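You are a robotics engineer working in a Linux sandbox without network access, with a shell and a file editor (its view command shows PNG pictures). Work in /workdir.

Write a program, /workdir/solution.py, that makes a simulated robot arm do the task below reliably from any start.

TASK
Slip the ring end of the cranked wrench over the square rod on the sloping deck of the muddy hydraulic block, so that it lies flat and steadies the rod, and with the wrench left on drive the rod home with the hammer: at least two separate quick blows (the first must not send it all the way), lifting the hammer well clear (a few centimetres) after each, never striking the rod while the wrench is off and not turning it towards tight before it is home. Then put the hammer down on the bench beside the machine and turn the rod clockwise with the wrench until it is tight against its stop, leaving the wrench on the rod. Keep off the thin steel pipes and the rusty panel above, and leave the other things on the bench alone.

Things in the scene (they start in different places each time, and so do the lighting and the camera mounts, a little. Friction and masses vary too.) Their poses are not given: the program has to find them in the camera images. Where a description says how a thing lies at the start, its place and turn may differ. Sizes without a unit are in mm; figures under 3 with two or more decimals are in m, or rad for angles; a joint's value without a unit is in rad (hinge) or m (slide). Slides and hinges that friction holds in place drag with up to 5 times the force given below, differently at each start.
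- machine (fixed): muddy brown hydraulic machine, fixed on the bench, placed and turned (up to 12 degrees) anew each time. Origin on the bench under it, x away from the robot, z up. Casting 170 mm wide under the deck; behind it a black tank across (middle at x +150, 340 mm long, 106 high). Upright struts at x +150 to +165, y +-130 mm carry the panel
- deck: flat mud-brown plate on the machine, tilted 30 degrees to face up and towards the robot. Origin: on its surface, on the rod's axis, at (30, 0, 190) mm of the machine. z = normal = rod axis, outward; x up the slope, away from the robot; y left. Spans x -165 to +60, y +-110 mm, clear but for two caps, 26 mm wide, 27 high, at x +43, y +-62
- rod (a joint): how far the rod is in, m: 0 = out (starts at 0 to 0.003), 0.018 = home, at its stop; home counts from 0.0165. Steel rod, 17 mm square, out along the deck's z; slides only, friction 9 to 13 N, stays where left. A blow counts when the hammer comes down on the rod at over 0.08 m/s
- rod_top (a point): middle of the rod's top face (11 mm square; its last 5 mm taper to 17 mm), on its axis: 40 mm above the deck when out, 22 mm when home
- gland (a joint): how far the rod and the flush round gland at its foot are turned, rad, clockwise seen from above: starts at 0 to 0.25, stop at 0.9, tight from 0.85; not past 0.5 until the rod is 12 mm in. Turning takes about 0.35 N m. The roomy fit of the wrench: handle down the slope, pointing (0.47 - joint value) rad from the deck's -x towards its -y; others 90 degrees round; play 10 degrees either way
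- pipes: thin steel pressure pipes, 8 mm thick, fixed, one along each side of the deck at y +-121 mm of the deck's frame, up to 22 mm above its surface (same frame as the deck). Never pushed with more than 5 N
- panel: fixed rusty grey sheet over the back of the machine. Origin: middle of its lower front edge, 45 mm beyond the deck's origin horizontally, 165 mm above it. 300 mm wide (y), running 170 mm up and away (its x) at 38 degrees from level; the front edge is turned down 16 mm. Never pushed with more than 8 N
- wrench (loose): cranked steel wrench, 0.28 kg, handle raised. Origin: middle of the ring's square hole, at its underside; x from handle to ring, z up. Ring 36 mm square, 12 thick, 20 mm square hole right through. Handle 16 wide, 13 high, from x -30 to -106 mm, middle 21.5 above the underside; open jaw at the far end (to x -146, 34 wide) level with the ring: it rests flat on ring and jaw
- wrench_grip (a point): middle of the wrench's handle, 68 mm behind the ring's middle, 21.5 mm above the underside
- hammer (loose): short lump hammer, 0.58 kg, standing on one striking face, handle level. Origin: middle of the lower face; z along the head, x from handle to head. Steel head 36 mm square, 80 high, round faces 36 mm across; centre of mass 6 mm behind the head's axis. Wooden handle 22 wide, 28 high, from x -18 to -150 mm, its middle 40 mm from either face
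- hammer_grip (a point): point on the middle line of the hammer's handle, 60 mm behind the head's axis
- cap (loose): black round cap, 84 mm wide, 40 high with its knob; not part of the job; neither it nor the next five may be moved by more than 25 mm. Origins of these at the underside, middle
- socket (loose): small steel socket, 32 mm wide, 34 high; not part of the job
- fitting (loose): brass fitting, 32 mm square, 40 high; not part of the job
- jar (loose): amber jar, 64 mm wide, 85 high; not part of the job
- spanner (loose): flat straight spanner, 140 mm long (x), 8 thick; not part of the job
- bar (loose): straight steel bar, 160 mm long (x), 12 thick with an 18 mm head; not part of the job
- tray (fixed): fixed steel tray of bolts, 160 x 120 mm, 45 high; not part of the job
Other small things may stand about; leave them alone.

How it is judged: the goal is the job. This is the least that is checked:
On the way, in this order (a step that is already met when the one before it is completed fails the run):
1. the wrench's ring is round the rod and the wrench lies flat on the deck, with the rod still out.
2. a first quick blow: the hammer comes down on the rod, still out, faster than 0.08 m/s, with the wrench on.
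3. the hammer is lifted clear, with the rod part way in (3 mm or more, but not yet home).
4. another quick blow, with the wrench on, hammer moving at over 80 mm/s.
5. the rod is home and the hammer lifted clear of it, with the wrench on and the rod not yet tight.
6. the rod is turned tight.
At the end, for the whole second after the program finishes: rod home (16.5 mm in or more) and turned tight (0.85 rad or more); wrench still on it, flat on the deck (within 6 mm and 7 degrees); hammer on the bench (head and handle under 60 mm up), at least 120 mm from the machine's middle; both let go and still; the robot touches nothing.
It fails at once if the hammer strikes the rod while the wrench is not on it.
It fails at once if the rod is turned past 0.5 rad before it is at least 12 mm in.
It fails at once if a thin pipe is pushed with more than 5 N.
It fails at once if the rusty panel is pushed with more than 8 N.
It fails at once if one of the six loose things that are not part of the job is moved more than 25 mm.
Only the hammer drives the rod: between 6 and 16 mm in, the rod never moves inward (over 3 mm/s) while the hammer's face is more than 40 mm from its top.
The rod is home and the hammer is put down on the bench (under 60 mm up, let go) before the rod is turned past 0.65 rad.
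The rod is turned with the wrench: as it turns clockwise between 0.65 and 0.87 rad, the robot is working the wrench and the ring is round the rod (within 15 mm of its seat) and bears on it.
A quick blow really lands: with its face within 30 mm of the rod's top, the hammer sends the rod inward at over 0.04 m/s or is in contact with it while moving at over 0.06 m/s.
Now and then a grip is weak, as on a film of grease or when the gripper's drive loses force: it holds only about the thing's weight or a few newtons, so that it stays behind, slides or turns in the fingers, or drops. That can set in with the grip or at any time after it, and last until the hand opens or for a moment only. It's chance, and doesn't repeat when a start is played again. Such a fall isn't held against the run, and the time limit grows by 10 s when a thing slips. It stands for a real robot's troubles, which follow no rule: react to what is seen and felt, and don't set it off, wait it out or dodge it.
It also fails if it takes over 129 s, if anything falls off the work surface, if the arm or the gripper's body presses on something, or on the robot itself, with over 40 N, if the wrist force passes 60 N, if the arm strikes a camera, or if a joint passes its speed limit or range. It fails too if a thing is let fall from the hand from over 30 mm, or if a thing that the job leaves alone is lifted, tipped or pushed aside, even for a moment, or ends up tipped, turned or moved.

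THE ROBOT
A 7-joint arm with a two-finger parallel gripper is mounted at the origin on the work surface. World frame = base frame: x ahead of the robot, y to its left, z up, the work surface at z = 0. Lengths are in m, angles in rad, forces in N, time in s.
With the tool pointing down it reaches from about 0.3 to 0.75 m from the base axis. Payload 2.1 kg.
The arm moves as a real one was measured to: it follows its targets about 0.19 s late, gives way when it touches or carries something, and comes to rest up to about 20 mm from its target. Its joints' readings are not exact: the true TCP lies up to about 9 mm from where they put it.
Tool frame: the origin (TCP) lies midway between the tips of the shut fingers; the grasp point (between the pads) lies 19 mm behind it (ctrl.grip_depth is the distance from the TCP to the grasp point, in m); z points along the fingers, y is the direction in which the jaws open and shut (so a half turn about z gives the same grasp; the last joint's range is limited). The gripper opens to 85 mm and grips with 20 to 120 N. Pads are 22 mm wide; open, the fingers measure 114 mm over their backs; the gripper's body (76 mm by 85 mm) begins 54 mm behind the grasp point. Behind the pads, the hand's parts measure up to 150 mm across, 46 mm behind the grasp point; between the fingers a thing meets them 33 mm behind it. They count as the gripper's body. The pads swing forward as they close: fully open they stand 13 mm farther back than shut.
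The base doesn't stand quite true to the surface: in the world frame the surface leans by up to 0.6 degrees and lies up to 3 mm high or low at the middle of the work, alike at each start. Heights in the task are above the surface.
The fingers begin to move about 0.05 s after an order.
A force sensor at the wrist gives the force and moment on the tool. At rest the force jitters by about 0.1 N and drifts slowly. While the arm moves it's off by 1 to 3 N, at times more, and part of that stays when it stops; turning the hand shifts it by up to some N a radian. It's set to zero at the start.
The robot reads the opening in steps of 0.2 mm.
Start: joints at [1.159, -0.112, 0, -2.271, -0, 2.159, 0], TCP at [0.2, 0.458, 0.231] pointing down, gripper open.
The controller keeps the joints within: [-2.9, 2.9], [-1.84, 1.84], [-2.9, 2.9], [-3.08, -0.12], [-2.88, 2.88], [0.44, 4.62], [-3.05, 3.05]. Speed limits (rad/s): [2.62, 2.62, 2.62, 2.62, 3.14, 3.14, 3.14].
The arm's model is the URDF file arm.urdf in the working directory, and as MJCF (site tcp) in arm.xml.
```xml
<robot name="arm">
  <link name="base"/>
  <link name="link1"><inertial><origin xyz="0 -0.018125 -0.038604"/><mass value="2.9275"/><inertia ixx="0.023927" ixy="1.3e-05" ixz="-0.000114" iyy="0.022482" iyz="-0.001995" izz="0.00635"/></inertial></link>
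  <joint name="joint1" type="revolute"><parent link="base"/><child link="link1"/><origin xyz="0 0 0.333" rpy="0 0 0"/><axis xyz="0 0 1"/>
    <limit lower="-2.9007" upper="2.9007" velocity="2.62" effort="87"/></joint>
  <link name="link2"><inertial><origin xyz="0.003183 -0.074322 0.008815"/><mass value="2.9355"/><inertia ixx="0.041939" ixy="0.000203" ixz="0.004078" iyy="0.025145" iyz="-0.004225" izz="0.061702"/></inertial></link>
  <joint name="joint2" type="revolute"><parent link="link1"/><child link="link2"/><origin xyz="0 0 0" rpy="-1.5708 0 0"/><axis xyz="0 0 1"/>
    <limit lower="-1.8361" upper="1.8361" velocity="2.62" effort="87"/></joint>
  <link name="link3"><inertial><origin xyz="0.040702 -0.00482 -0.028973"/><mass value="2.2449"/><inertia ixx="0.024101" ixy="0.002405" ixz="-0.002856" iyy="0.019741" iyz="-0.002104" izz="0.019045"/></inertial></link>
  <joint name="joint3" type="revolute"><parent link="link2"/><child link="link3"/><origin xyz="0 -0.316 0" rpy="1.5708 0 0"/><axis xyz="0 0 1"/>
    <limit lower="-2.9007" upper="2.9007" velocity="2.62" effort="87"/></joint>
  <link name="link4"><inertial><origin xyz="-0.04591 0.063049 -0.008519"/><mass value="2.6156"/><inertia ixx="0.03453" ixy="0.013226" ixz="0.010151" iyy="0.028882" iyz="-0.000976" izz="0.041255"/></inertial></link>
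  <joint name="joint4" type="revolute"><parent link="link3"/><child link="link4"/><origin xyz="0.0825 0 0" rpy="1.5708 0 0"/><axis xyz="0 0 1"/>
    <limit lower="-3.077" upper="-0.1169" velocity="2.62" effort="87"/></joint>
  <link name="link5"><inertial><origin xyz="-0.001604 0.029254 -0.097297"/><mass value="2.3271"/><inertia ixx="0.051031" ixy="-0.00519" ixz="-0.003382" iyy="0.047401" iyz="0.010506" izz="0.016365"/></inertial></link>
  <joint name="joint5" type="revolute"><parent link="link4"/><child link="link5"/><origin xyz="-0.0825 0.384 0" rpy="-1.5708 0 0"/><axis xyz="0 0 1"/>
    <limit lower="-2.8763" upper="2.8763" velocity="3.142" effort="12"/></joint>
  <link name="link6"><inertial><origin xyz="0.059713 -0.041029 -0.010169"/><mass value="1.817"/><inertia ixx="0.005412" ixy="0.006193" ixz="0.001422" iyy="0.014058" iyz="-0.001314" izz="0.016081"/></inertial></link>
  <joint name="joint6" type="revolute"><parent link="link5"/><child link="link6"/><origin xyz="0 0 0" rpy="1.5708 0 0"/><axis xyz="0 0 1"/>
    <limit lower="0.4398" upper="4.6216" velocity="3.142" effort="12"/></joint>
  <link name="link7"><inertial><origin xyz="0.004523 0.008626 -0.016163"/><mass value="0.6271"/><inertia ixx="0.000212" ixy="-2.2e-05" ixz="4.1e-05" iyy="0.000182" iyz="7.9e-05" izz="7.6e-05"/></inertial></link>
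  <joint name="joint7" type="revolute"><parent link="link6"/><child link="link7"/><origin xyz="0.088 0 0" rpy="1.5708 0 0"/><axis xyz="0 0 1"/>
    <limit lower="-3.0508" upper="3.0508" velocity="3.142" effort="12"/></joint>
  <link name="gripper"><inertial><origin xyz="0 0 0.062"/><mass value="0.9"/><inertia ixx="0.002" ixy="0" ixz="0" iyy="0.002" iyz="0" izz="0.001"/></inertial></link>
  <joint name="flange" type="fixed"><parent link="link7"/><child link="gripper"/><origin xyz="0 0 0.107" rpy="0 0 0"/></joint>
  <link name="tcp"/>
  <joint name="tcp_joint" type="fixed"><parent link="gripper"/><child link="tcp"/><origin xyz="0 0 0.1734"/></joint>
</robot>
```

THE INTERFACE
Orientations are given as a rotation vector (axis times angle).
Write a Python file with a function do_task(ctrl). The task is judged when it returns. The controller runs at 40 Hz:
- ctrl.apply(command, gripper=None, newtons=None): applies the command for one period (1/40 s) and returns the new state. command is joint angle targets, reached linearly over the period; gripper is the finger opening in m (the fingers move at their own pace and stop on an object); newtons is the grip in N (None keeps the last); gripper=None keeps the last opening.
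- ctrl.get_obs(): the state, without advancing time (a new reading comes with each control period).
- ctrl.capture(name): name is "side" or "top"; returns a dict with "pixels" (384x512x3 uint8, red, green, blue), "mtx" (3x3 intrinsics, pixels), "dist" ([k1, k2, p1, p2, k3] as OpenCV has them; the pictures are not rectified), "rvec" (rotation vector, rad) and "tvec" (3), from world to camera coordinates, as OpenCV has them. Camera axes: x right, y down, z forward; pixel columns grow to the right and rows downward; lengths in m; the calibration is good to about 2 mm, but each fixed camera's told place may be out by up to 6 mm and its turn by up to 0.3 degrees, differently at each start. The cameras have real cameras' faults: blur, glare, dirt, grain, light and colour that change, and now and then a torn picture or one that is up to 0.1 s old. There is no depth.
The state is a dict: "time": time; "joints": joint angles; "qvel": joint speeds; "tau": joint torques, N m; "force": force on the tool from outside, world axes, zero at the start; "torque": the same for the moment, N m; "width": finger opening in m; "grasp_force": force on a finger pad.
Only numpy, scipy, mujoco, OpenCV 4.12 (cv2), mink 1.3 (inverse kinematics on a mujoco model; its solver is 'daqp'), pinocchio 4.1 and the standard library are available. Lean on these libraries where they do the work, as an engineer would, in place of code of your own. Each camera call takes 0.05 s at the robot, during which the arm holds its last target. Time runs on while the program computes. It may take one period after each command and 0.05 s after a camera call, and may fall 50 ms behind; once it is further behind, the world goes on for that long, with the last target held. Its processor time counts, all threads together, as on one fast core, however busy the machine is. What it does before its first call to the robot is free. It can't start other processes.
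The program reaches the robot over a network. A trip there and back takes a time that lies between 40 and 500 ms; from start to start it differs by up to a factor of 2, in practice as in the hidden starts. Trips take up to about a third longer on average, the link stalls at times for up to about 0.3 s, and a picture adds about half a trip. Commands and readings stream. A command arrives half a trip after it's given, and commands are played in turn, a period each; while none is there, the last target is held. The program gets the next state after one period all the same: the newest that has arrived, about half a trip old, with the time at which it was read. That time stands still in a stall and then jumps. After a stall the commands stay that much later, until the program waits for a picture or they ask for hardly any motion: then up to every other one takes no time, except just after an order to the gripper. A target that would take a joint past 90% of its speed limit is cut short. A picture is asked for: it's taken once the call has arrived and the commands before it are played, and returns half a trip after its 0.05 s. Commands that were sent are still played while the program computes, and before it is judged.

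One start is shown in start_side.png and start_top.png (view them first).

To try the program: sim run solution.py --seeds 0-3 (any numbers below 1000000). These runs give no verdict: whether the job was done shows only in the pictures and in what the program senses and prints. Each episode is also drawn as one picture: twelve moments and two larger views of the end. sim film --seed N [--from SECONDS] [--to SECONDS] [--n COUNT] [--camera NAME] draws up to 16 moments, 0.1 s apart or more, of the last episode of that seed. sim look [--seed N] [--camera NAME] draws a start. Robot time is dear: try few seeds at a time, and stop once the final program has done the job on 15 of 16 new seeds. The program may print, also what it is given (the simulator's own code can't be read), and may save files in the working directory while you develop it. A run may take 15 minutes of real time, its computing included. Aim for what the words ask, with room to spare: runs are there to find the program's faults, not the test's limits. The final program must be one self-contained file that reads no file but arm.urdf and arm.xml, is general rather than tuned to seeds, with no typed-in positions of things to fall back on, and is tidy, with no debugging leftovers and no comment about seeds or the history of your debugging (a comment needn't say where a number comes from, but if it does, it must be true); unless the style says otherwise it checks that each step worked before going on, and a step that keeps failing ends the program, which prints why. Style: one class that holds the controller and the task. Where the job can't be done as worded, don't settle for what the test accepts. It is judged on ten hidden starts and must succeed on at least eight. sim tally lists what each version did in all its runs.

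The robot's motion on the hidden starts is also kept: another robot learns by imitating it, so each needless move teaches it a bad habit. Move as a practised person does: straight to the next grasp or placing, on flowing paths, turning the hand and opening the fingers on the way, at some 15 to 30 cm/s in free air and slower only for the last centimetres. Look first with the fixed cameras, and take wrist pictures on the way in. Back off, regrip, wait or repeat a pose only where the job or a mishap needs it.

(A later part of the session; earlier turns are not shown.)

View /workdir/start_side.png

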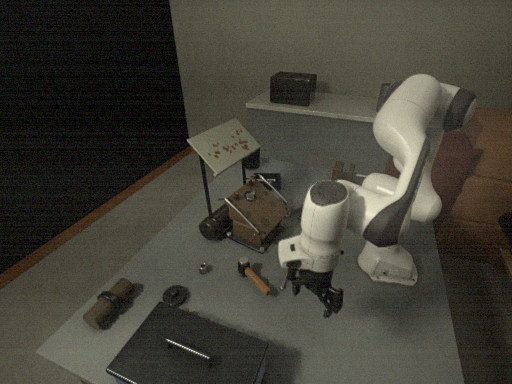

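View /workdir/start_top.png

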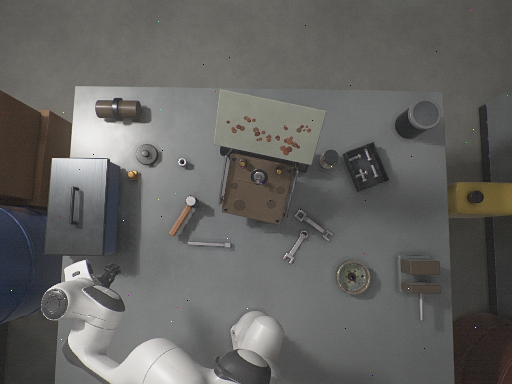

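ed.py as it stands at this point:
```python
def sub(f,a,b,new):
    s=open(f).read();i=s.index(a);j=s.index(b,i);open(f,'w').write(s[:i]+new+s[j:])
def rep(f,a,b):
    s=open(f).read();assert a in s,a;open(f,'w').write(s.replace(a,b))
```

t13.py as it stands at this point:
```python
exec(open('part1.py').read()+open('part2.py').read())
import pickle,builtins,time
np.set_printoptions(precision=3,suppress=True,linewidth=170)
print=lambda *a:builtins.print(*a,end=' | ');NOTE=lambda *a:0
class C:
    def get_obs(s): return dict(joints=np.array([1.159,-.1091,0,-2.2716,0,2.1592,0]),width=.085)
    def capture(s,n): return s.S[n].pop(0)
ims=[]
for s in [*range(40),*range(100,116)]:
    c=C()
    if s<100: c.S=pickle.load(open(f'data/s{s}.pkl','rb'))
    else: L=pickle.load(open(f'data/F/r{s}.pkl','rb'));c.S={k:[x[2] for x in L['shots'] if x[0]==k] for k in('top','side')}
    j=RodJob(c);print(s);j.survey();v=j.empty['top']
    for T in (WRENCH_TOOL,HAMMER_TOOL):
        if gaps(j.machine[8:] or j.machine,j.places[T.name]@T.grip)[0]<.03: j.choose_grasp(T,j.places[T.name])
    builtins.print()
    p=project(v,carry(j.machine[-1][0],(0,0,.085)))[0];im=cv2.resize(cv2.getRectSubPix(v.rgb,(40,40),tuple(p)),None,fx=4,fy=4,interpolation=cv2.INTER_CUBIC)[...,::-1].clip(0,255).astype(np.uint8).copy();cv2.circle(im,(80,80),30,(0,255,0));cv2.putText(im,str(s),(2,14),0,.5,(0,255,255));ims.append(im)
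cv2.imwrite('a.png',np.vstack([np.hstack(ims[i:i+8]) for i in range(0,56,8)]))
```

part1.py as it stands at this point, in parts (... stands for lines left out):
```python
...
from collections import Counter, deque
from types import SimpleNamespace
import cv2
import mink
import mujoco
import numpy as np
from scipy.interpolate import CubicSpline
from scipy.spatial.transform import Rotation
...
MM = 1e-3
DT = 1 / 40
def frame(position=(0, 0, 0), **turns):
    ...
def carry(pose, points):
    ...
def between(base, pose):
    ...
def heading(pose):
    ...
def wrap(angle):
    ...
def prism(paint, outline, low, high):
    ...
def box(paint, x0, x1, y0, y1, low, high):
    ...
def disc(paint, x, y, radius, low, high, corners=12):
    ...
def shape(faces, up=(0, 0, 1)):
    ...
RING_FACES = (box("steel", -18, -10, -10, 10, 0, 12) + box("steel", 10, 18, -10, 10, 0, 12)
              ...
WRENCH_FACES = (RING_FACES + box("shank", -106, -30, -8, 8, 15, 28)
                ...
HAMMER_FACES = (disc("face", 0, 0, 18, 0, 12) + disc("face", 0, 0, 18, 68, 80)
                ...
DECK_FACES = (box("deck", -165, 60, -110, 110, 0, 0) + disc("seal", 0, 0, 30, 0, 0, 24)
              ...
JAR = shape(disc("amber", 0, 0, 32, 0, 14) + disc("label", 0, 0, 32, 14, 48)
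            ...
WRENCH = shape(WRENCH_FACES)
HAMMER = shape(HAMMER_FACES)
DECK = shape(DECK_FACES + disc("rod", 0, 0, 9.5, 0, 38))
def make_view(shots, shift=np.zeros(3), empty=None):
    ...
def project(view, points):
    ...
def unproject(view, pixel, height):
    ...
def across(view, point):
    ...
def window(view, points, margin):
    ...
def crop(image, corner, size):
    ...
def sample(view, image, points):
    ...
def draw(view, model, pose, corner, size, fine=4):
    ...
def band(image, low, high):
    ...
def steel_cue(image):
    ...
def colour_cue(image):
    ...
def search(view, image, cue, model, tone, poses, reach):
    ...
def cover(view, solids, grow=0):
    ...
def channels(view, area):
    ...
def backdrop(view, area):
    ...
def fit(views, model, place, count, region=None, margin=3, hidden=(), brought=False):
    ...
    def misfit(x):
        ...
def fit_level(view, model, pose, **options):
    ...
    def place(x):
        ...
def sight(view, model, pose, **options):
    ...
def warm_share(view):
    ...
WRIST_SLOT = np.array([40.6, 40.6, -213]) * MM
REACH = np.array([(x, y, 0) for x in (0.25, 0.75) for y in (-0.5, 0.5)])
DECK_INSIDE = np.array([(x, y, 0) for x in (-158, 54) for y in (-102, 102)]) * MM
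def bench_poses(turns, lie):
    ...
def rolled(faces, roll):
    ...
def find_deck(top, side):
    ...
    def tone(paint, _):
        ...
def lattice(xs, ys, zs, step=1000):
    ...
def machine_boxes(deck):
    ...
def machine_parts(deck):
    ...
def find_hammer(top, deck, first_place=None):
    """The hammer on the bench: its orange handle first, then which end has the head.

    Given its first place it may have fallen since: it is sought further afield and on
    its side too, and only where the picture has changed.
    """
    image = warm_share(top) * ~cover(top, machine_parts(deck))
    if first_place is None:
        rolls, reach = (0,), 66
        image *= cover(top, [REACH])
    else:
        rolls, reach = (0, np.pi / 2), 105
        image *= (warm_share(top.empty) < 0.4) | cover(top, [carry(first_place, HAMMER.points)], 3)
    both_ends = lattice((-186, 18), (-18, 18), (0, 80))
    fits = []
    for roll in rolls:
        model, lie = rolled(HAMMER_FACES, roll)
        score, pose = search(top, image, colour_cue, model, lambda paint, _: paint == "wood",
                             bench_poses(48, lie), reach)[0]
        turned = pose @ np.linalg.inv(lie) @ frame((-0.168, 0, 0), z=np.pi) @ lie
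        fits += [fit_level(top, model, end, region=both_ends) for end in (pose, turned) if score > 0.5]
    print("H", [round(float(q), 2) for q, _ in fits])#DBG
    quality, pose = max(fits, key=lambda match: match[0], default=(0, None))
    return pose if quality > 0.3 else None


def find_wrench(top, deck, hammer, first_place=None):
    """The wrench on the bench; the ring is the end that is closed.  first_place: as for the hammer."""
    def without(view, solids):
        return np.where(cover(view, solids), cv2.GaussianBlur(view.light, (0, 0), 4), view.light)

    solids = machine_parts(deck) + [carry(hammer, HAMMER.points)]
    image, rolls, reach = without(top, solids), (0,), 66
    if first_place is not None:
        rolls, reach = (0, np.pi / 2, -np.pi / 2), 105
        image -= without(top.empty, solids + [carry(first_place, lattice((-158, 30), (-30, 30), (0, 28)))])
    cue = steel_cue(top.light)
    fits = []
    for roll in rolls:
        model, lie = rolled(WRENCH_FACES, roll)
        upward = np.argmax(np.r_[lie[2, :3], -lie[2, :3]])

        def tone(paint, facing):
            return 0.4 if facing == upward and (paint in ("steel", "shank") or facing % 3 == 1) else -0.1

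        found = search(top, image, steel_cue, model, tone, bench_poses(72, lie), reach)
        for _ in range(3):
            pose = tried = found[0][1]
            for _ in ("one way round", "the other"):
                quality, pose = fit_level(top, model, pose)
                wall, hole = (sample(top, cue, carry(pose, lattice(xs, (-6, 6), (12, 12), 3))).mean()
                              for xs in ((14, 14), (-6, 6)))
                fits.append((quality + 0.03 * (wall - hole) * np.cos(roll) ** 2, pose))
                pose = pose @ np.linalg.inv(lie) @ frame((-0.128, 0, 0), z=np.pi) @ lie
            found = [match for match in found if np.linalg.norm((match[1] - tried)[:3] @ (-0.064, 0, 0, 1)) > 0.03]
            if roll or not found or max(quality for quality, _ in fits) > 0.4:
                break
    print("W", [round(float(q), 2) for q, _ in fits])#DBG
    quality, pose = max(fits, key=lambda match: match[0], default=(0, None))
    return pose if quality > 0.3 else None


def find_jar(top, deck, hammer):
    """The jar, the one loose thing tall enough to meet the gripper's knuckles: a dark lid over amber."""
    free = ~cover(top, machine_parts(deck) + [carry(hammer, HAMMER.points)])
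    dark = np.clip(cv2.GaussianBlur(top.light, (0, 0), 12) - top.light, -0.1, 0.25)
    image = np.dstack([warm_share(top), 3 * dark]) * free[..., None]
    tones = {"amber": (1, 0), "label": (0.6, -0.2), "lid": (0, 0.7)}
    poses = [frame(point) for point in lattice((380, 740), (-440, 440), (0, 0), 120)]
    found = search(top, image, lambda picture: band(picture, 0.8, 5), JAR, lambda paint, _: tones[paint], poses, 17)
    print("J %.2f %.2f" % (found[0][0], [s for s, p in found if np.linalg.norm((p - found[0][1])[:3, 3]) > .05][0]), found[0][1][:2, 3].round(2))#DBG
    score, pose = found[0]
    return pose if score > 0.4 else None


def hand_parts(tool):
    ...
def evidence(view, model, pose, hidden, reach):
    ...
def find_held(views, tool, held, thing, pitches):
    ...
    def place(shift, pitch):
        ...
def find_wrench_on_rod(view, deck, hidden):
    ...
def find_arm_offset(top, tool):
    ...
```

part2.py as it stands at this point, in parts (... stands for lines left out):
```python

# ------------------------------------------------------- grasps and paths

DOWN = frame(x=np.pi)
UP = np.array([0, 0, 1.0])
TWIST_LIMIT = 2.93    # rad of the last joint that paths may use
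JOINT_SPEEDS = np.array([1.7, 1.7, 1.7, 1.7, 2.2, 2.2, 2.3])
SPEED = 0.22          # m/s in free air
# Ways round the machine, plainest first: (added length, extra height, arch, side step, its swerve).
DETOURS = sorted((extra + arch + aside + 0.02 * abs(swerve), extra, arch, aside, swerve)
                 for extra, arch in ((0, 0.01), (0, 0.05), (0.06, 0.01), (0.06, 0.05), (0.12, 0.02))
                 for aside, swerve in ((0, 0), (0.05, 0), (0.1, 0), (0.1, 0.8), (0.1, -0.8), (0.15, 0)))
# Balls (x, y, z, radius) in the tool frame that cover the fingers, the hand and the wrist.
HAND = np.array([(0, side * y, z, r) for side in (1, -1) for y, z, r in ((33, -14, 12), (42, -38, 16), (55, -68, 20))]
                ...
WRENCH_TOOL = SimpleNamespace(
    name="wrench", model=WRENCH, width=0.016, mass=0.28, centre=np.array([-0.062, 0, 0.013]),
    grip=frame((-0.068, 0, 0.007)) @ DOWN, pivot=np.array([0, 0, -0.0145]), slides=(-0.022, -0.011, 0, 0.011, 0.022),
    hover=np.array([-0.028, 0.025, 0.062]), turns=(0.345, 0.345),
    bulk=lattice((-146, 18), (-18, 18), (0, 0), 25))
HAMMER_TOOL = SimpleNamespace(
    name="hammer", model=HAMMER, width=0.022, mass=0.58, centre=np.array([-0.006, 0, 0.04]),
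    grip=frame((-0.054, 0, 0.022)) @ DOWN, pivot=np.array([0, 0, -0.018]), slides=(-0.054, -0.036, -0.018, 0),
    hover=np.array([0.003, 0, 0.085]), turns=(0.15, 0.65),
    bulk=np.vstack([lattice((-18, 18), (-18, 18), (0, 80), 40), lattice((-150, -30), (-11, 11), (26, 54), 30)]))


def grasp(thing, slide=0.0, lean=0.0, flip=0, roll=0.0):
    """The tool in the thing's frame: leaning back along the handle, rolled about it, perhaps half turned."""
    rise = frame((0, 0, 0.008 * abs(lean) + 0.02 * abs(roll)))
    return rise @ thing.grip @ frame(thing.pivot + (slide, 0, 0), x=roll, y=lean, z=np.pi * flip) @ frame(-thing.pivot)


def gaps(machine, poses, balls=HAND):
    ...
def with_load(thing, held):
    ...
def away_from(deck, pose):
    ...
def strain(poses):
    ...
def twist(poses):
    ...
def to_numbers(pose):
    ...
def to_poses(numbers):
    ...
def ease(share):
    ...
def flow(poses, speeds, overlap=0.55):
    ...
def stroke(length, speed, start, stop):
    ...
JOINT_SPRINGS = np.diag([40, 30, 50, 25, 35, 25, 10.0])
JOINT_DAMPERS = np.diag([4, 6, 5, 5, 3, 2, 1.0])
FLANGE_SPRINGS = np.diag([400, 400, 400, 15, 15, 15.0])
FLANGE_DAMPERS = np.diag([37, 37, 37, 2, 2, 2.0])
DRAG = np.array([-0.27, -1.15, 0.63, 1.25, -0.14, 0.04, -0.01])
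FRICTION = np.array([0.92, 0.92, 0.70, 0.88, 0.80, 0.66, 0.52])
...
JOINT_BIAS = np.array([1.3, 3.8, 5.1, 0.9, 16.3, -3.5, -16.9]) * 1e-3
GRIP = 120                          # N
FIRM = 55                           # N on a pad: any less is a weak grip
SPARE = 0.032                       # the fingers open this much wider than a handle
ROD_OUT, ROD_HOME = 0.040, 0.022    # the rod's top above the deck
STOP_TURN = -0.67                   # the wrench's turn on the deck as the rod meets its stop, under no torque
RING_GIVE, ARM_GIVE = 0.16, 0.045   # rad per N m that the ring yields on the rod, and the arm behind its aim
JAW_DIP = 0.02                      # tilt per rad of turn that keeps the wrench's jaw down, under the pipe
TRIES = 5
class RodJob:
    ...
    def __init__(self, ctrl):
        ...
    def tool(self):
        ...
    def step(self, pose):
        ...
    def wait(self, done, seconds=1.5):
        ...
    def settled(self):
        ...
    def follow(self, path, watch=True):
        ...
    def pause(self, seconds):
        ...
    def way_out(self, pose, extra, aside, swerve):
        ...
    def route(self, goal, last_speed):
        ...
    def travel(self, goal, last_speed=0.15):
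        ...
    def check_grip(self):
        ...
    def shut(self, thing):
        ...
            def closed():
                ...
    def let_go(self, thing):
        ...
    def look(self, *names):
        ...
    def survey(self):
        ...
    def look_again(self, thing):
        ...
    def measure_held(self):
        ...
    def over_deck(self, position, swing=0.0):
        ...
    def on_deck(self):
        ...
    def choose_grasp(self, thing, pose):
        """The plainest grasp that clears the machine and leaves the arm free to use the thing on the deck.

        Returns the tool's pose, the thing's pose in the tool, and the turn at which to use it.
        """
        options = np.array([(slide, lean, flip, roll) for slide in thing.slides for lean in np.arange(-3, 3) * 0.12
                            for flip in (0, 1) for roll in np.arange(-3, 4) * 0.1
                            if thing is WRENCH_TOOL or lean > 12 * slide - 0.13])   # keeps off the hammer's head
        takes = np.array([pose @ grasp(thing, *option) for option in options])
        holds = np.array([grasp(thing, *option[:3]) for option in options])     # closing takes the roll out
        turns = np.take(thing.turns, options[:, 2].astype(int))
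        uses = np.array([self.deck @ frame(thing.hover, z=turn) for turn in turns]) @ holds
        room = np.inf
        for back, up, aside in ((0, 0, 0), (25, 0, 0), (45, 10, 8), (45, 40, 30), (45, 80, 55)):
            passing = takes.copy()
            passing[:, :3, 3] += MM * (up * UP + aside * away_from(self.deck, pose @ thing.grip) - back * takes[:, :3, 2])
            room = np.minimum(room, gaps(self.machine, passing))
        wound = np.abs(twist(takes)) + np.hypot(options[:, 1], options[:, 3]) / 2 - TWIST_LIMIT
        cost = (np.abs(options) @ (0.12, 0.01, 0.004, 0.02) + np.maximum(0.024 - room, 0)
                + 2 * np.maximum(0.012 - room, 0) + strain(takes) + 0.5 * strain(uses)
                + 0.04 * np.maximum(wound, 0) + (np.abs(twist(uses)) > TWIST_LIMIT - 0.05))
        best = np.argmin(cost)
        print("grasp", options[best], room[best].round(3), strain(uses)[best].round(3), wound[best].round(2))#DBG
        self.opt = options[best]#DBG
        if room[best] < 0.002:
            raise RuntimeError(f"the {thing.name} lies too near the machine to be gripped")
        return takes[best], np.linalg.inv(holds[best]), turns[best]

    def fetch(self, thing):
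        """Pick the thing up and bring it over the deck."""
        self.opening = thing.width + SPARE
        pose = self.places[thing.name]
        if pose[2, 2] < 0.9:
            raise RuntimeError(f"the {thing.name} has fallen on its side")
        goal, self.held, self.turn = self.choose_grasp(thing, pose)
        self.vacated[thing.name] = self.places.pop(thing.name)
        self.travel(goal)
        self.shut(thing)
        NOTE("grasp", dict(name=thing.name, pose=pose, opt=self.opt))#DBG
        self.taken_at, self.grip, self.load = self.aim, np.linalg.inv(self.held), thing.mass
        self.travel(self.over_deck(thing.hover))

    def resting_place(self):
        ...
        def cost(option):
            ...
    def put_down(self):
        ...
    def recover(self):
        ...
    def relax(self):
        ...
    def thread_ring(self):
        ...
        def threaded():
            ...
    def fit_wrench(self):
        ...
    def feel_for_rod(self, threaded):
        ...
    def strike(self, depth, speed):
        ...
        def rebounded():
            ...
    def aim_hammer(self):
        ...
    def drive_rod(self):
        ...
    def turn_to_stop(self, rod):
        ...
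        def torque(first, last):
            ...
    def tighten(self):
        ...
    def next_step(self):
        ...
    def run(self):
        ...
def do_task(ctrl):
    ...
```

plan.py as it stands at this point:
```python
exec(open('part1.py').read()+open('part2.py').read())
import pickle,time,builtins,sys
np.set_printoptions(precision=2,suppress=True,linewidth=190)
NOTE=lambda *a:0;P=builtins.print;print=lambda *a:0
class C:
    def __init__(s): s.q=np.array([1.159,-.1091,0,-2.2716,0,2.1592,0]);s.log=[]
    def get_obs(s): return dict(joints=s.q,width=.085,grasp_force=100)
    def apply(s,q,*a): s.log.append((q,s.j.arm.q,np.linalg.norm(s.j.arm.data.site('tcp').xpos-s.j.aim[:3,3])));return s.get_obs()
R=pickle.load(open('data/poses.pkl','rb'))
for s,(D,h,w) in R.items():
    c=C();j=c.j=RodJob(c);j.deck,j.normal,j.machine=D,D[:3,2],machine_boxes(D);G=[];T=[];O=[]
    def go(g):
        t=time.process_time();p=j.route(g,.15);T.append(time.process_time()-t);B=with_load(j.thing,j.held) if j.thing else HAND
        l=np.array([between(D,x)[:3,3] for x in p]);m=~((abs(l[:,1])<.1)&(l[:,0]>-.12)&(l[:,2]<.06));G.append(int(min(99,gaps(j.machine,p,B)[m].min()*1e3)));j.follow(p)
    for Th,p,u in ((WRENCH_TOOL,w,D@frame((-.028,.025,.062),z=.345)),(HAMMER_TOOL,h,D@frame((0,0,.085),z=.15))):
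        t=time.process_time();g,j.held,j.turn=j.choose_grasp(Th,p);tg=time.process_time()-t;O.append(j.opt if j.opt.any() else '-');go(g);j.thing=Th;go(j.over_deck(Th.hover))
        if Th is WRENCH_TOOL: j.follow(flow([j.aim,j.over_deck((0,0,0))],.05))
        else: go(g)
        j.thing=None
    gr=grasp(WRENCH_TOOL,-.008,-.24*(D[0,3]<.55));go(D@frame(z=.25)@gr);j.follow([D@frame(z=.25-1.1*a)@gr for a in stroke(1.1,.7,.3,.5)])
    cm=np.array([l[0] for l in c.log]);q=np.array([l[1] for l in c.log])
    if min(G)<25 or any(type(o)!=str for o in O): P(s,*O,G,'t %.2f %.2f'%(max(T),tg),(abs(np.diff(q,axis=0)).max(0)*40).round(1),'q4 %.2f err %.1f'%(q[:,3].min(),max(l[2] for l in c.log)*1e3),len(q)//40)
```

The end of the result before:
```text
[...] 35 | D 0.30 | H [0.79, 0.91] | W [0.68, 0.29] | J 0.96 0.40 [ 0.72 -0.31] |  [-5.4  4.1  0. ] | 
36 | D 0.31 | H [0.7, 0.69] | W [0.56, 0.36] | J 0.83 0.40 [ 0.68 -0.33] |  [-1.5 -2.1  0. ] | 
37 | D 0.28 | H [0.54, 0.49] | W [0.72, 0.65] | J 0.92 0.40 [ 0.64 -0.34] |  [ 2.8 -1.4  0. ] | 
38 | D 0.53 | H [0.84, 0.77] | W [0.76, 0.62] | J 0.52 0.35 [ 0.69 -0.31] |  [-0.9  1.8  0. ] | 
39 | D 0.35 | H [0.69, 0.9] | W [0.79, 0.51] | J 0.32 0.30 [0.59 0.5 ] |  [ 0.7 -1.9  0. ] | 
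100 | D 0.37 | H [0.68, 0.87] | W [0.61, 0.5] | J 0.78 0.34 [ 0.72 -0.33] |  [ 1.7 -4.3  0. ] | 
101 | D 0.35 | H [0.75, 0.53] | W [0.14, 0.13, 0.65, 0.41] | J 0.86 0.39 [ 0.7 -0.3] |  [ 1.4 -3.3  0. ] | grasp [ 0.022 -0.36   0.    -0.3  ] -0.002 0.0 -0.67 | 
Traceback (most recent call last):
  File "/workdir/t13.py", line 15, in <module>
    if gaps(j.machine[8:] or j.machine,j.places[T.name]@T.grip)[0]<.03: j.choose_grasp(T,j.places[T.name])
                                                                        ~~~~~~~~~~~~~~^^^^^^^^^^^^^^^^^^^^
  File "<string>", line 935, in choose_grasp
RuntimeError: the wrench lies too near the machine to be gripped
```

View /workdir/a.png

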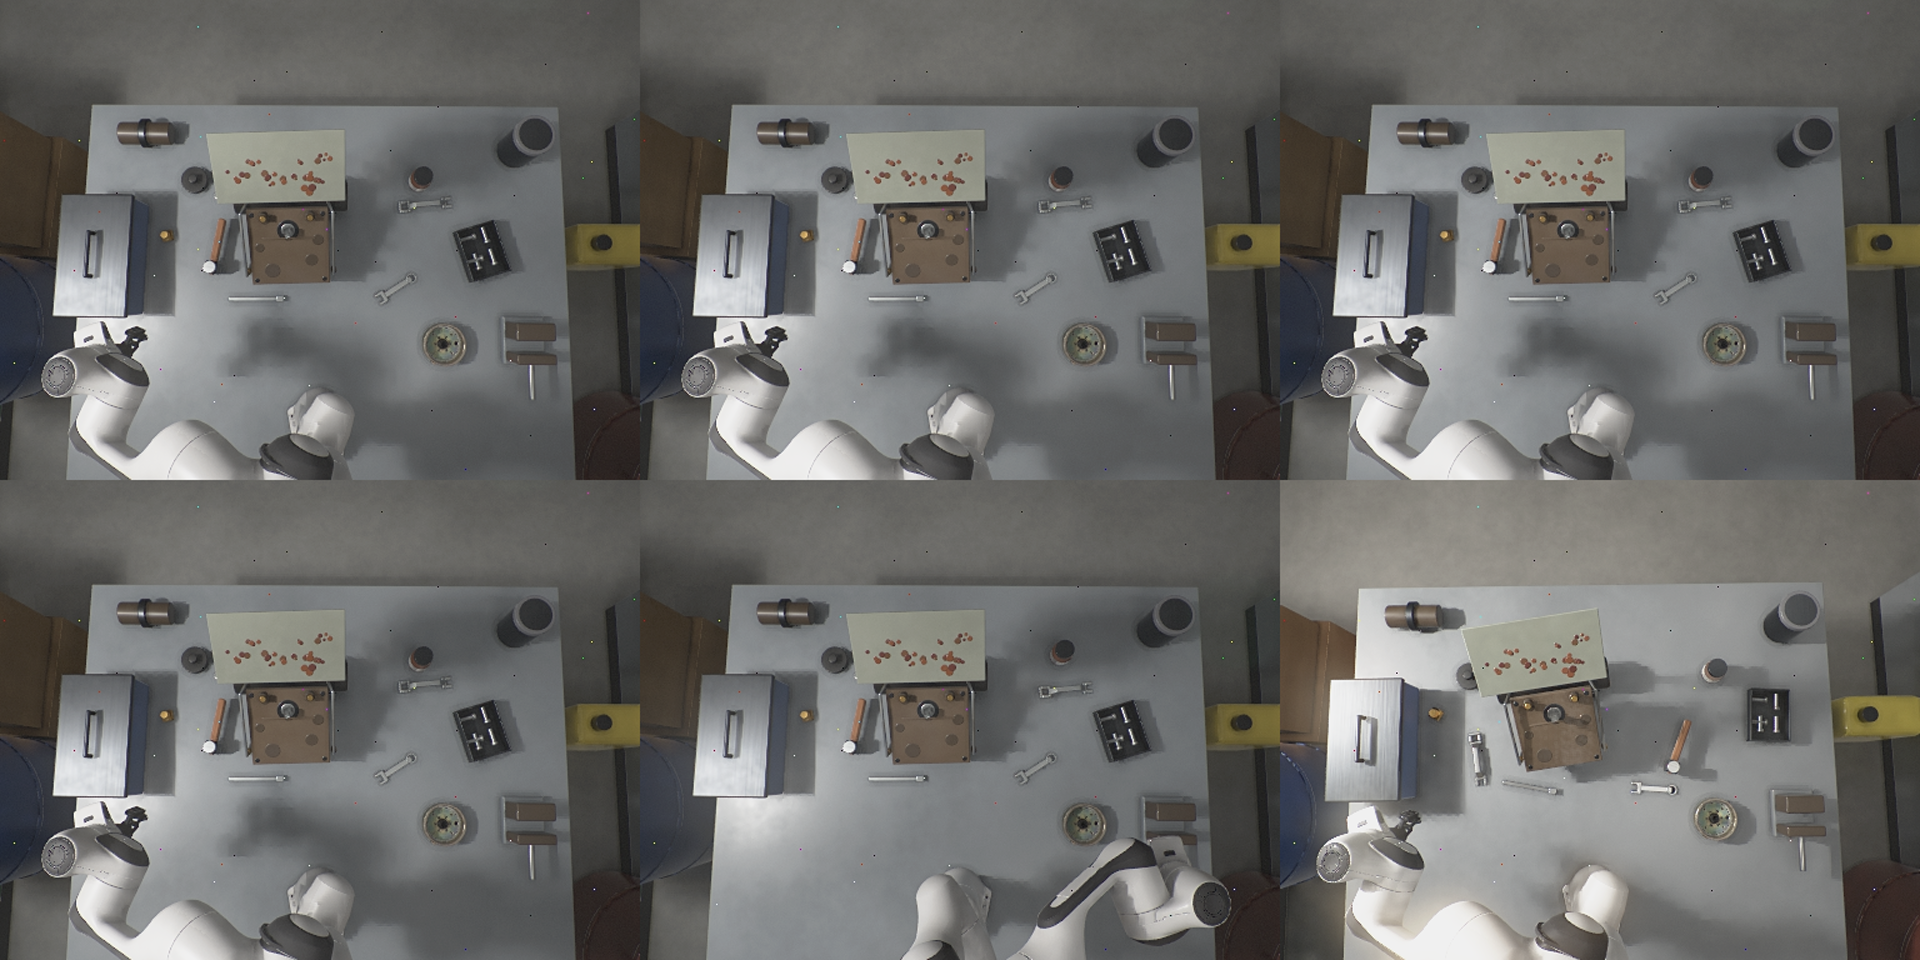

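```bash
cd /workdir; python - <<'E'
from ed import *
f='part1.py'
rep(f,"pose if score > 0.4 else None\n\n\ndef hand_parts","pose if score > 0.5 else None\n\n\ndef hand_parts")
rep(f,"        fits += [fit_level(top, model, end, region=both_ends) for end in (pose, turned) if score > 0.5]\n","""        for end in (pose, turned) if score > 0.5 else ():
            quality, end = fit_level(top, model, end, region=both_ends)
            face, around = (sample(top, cue, carry(end, disc("", 0, 0, radius, 80, 80)[0][0])) for radius in (14, 22))
            fits.append((quality + 0.06 * max(np.median(face - around), 0) * np.cos(roll), end))
""")
rep(f,"    both_ends = lattice","    cue = steel_cue(top.light)\n    both_ends = lattice")
f='part2.py'
sub(f,'def grasp(','def gaps','''def grasp(thing, slide=0.0, lean=0.0, flip=0, dodge=0.0):
    """The tool in the thing's frame.

    It may slide and lean back along the handle, be half turned, or dodge to one side by
    rolling and shifting; the closing fingers then draw the thing into line.
    """
    rise = frame((0, 0, 0.008 * abs(lean) + 0.025 * abs(dodge)))
    turned = frame(thing.pivot + (slide, DODGE * dodge, 0), x=dodge, y=lean, z=np.pi * flip)
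    return rise @ thing.grip @ turned @ frame(-thing.pivot)


''')
rep(f,"SPEED = 0.22 ","DODGE = 0.055         # m of sideways shift per rad of roll in a dodging grasp\nSPEED = 0.22 ")
rep(f,"return takes[best], np.linalg.inv(holds[best]), turns[best]","return takes[best], thing.width + SPARE + 1.4 * DODGE * abs(options[best, 3]), np.linalg.inv(holds[best]), turns[best]")
rep(f,"        self.opening = thing.width + SPARE\n        pose =","        pose =");rep(f,"goal, self.held, self.turn = self.choose","goal, self.opening, self.held, self.turn = self.choose")
rep(f,"if room[best] < 0.002","if room[best] < -0.002")
rep('plan.py',"g,j.held,j.turn=","g,_,j.held,j.turn=")
E
OMP_NUM_THREADS=1 python t13.py | sed 's/deck.*offset//' > o.txt; awk -F'|' '{print $1,$3}' o.txt | paste - - - - - - -; tail -15 o.txt;  OMP_NUM_THREADS=1 python plan.py | cut -c1-140
```

View /workdir/a.png

```text
0   H [0.82, 0.55] 	1   H [0.82, 0.57] 	2   H [0.86, 0.62] 	3   H [0.38, 0.94] 	4   H [0.66, 0.52] 	5   H [0.74, 0.97] 	6   H [1.01, 0.67] 
7   H [0.37, 0.88] 	8   H [0.64, 0.97] 	9   H [0.64, 0.91] 	10   H [0.4, 0.66] 	11   H [0.8, 1.05] 	12   H [0.9, 0.56] 	13   H [0.9, 0.59] 
14   H [1.06, 0.72] 	15   H [0.65, 1.02] 	16   H [0.94, 0.7] 	17   H [0.95, 0.67] 	18   H [0.75, 1.02] 	19   H [0.74, 0.99] 	20   H [0.67, 1.03] 
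21   H [1.03, 0.74] 	22   H [1.02, 0.68] 	23   H [0.91, 0.32] 	24   H [0.48, 0.82] 	25   H [0.88, 0.59] 	26   H [1.02, 0.76] 	27   H [0.97, 0.44] 
28   H [0.56, 0.89] 	29   H [0.96, 0.66] 	30   H [0.79, 1.03] 	31   H [0.43, 0.78] 	32   H [0.76, 0.96] 	33   H [1.01, 0.43] 	34   H [1.03, 0.71] 
35   H [0.79, 1.05] 	36   H [0.81, 0.69] 	37   H [0.66, 0.49] 	38   H [0.94, 0.77] 	39   H [0.69, 1.03] 	100   H [0.68, 1.0] 	101   H [0.87, 0.54] 
102   H [0.67, 0.98] 	103   H [0.96, 0.65] 	104   H [1.02, 0.74] 	105   H [0.58, 0.92] 	106   H [0.78, 1.03] 	107   H [0.87, 0.69] 	108   H [0.97, 0.53] 
109   H [1.06, 0.69] 	110   H [1.01, 0.72] 	111   H [0.76, 1.02] 	112   H [0.75, 0.99] 	113   H [0.6, 0.94] 	114   H [0.99, 0.72] 	115   H [0.81, 0.39] 
101 | D 0.35 | H [0.87, 0.54] | W [0.14, 0.13, 0.65, 0.41] | J 0.86 0.39 [ 0.7 -0.3] |  [ 1.4 -3.3  0. ] | grasp [ 0.022 -0.36   0.    -0.3  ] 0.012 0.0 -0.66 | 
102 | D 0.35 | H [0.67, 0.98] | W [0.65, 0.57] | J 0.95 0.32 [ 0.73 -0.39] |  [1.2 0.3 0. ] | 
103 | D 0.10 | H [0.96, 0.65] | W [0.57, 0.53] | J 0.92 0.43 [ 0.65 -0.37] |  [-2.7  6.8 -0. ] | 
104 | D 0.36 | H [1.02, 0.74] | W [0.78, 0.66] | J 0.78 0.30 [ 0.64 -0.29] |  [-4.  -0.7  0. ] | 
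105 | D 0.31 | H [0.58, 0.92] | W [0.55, 0.38] | J 0.78 0.33 [ 0.66 -0.29] |  [3.8 3.4 0. ] | 
106 | D 0.45 | H [0.78, 1.03] | W [0.79, 0.7] | J 0.84 0.32 [ 0.68 -0.28] |  [ 2.6 -3.2  0. ] | 
107 | D 0.39 | H [0.87, 0.69] | W [0.69, 0.43] | J 0.81 0.40 [ 0.74 -0.28] |  [ 3.8 -4.6  0. ] | 
108 | D 0.33 | H [0.97, 0.53] | W [0.69, 0.56] | J 0.45 0.31 [0.44 0.16] |  [ 3.  -0.5  0. ] | 
109 | D 0.40 | H [1.06, 0.69] | W [0.72, 0.53] | J 0.81 0.37 [ 0.65 -0.33] |  [-2.9 -3.6  0. ] | 
110 | D 0.38 | H [1.01, 0.72] | W [0.6, 0.72] | J 0.85 0.36 [ 0.67 -0.27] |  [-2.1 -3.4 -0. ] | 
111 | D 0.36 | H [0.76, 1.02] | W [0.63, 0.45] | J 0.91 0.36 [ 0.72 -0.37] |  [ 7.2 -5.6  0. ] | 
112 | D 0.30 | H [0.75, 0.99] | W [0.72, 0.43] | J 0.83 0.34 [ 0.66 -0.3 ] |  [-2.2  0.5  0. ] | 
113 | D 0.37 | H [0.6, 0.94] | W [0.52, 0.34] | J 0.87 0.39 [ 0.7  -0.35] |  [6.9 0.8 0. ] | 
114 | D 0.49 | H [0.99, 0.72] | W [0.78, 0.59] | J 0.87 0.35 [ 0.69 -0.33] |  [-2.4 -5.4 -0. ] | 
115 | D 0.30 | H [0.81, 0.39] | W [0.49, 0.43] | J 0.71 0.37 [ 0.73 -0.3 ] |  [ 0.3 -1.6  0. ] | 
0 - [0.   0.12 0.   0.  ] [99, 54, 26, 19, 19, 26] t 0.02 0.03 [0.9 0.8 0.6 0.5 1.6 0.7 2.2] q4 -2.87 err 0.1 20
1 - [0.   0.12 0.   0.  ] [60, 32, 28, 22, 22, 28] t 0.03 0.03 [1.  0.9 0.8 1.1 0.8 0.9 2.3] q4 -2.89 err 0.1 22
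2 - [-0.05  0.12  0.    0.  ] [33, 33, 19, 9, 9, 19] t 0.04 0.03 [1.2 0.8 0.9 1.  1.6 0.9 1.9] q4 -2.89 err 0.1 24
6 [ 0.   -0.24  0.    0.  ] [0. 0. 1. 0.] [99, 35, 49, 39, 39, 48] t 0.01 0.03 [0.8 1.  0.3 0.9 0.4 0.9 1.8] q4 -2.92 err 0.0 19
10 [ 0.   -0.12  0.    0.  ] [ 0.   -0.12  0.    0.1 ] [35, 41, 23, 20, 20, 23] t 0.01 0.03 [1.  1.1 0.3 1.  0.5 0.9 2. ] q4 -2.91 err 0.0 2
11 [ 0.   -0.12  0.    0.  ] - [29, 32, 41, 41, 41, 43] t 0.01 0.03 [0.6 0.6 0.4 0.5 1.2 0.7 2.3] q4 -2.61 err 0.1 18
14 - - [96, 32, 26, 22, 22, 26] t 0.02 0.03 [0.9 0.8 0.8 1.1 0.7 0.9 2.1] q4 -2.87 err 0.1 21
15 - [0. 0. 1. 0.] [74, 36, 36, 33, 33, 36] t 0.01 0.03 [1.  1.  0.8 1.1 0.6 1.  2. ] q4 -2.95 err 0.1 18
16 [-0.02  0.    0.   -0.3 ] - [23, 23, 31, 42, 42, 32] t 0.01 0.03 [1.1 0.8 1.3 0.7 1.4 0.7 2.3] q4 -2.94 err 0.2 21
19 [ 0.   -0.24  0.    0.  ] [0.  0.  0.  0.2] [99, 45, 31, 31, 31, 31] t 0.01 0.03 [0.7 1.  0.5 0.9 0.5 0.9 0.6] q4 -2.94 err 0.0 16
20 - - [99, 32, 23, 26, 26, 23] t 0.01 0.03 [1.3 0.8 1.  0.6 2.1 0.9 1.9] q4 -2.79 err 0.2 17
25 [ 0.   -0.12  0.    0.  ] - [35, 35, 34, 36, 47, 34] t 0.01 0.03 [0.9 0.9 0.4 0.7 0.4 0.8 1.9] q4 -2.91 err 0.0 21
29 [ 0.   0.   0.  -0.3] [0.   0.12 0.   0.  ] [24, 24, 25, 25, 25, 25] t 0.01 0.03 [0.8 0.7 0.3 0.9 0.8 0.9 2.2] q4 -2.65 err 0.0 24
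30 [0.02 0.   0.   0.  ] - [99, 35, 38, 38, 37, 38] t 0.01 0.03 [0.6 1.  0.3 0.6 0.3 0.9 2.1] q4 -2.93 err 0.0 23
32 [ 0.   -0.12  0.    0.  ] - [99, 40, 20, 38, 38, 37] t 0.01 0.03 [0.7 1.  0.3 1.1 0.4 0.9 1.3] q4 -2.90 err 0.0 18
34 [ 0.   -0.12  0.    0.  ] - [99, 32, 50, 47, 47, 48] t 0.00 0.03 [0.6 1.  0.2 0.9 0.3 0.9 1.9] q4 -2.93 err 0.0 19
35 - [ 0.   -0.12  0.    0.3 ] [99, 32, 14, 14, 14, 14] t 0.01 0.03 [0.5 0.7 0.4 0.4 1.3 0.8 2.2] q4 -2.65 err 0.1 17
36 [0. 0. 1. 0.] - [89, 36, 29, 29, 29, 29] t 0.01 0.03 [0.9 0.8 0.3 1.1 0.4 1.2 2. ] q4 -2.79 err 0.0 20
38 [ 0.   -0.24  0.    0.  ] - [99, 39, 25, 42, 42, 25] t 0.02 0.03 [0.9 0.9 0.3 0.9 0.4 0.9 2.4] q4 -2.93 err 0.0 22
39 [ 0.   -0.24  0.    0.  ] [ 0.   -0.12  0.    0.  ] [99, 47, 32, 35, 35, 34] t 0.01 0.03 [0.5 1.  0.3 1.  0.4 0.7 1.8] q4 -2.91 err 0.0 1
```

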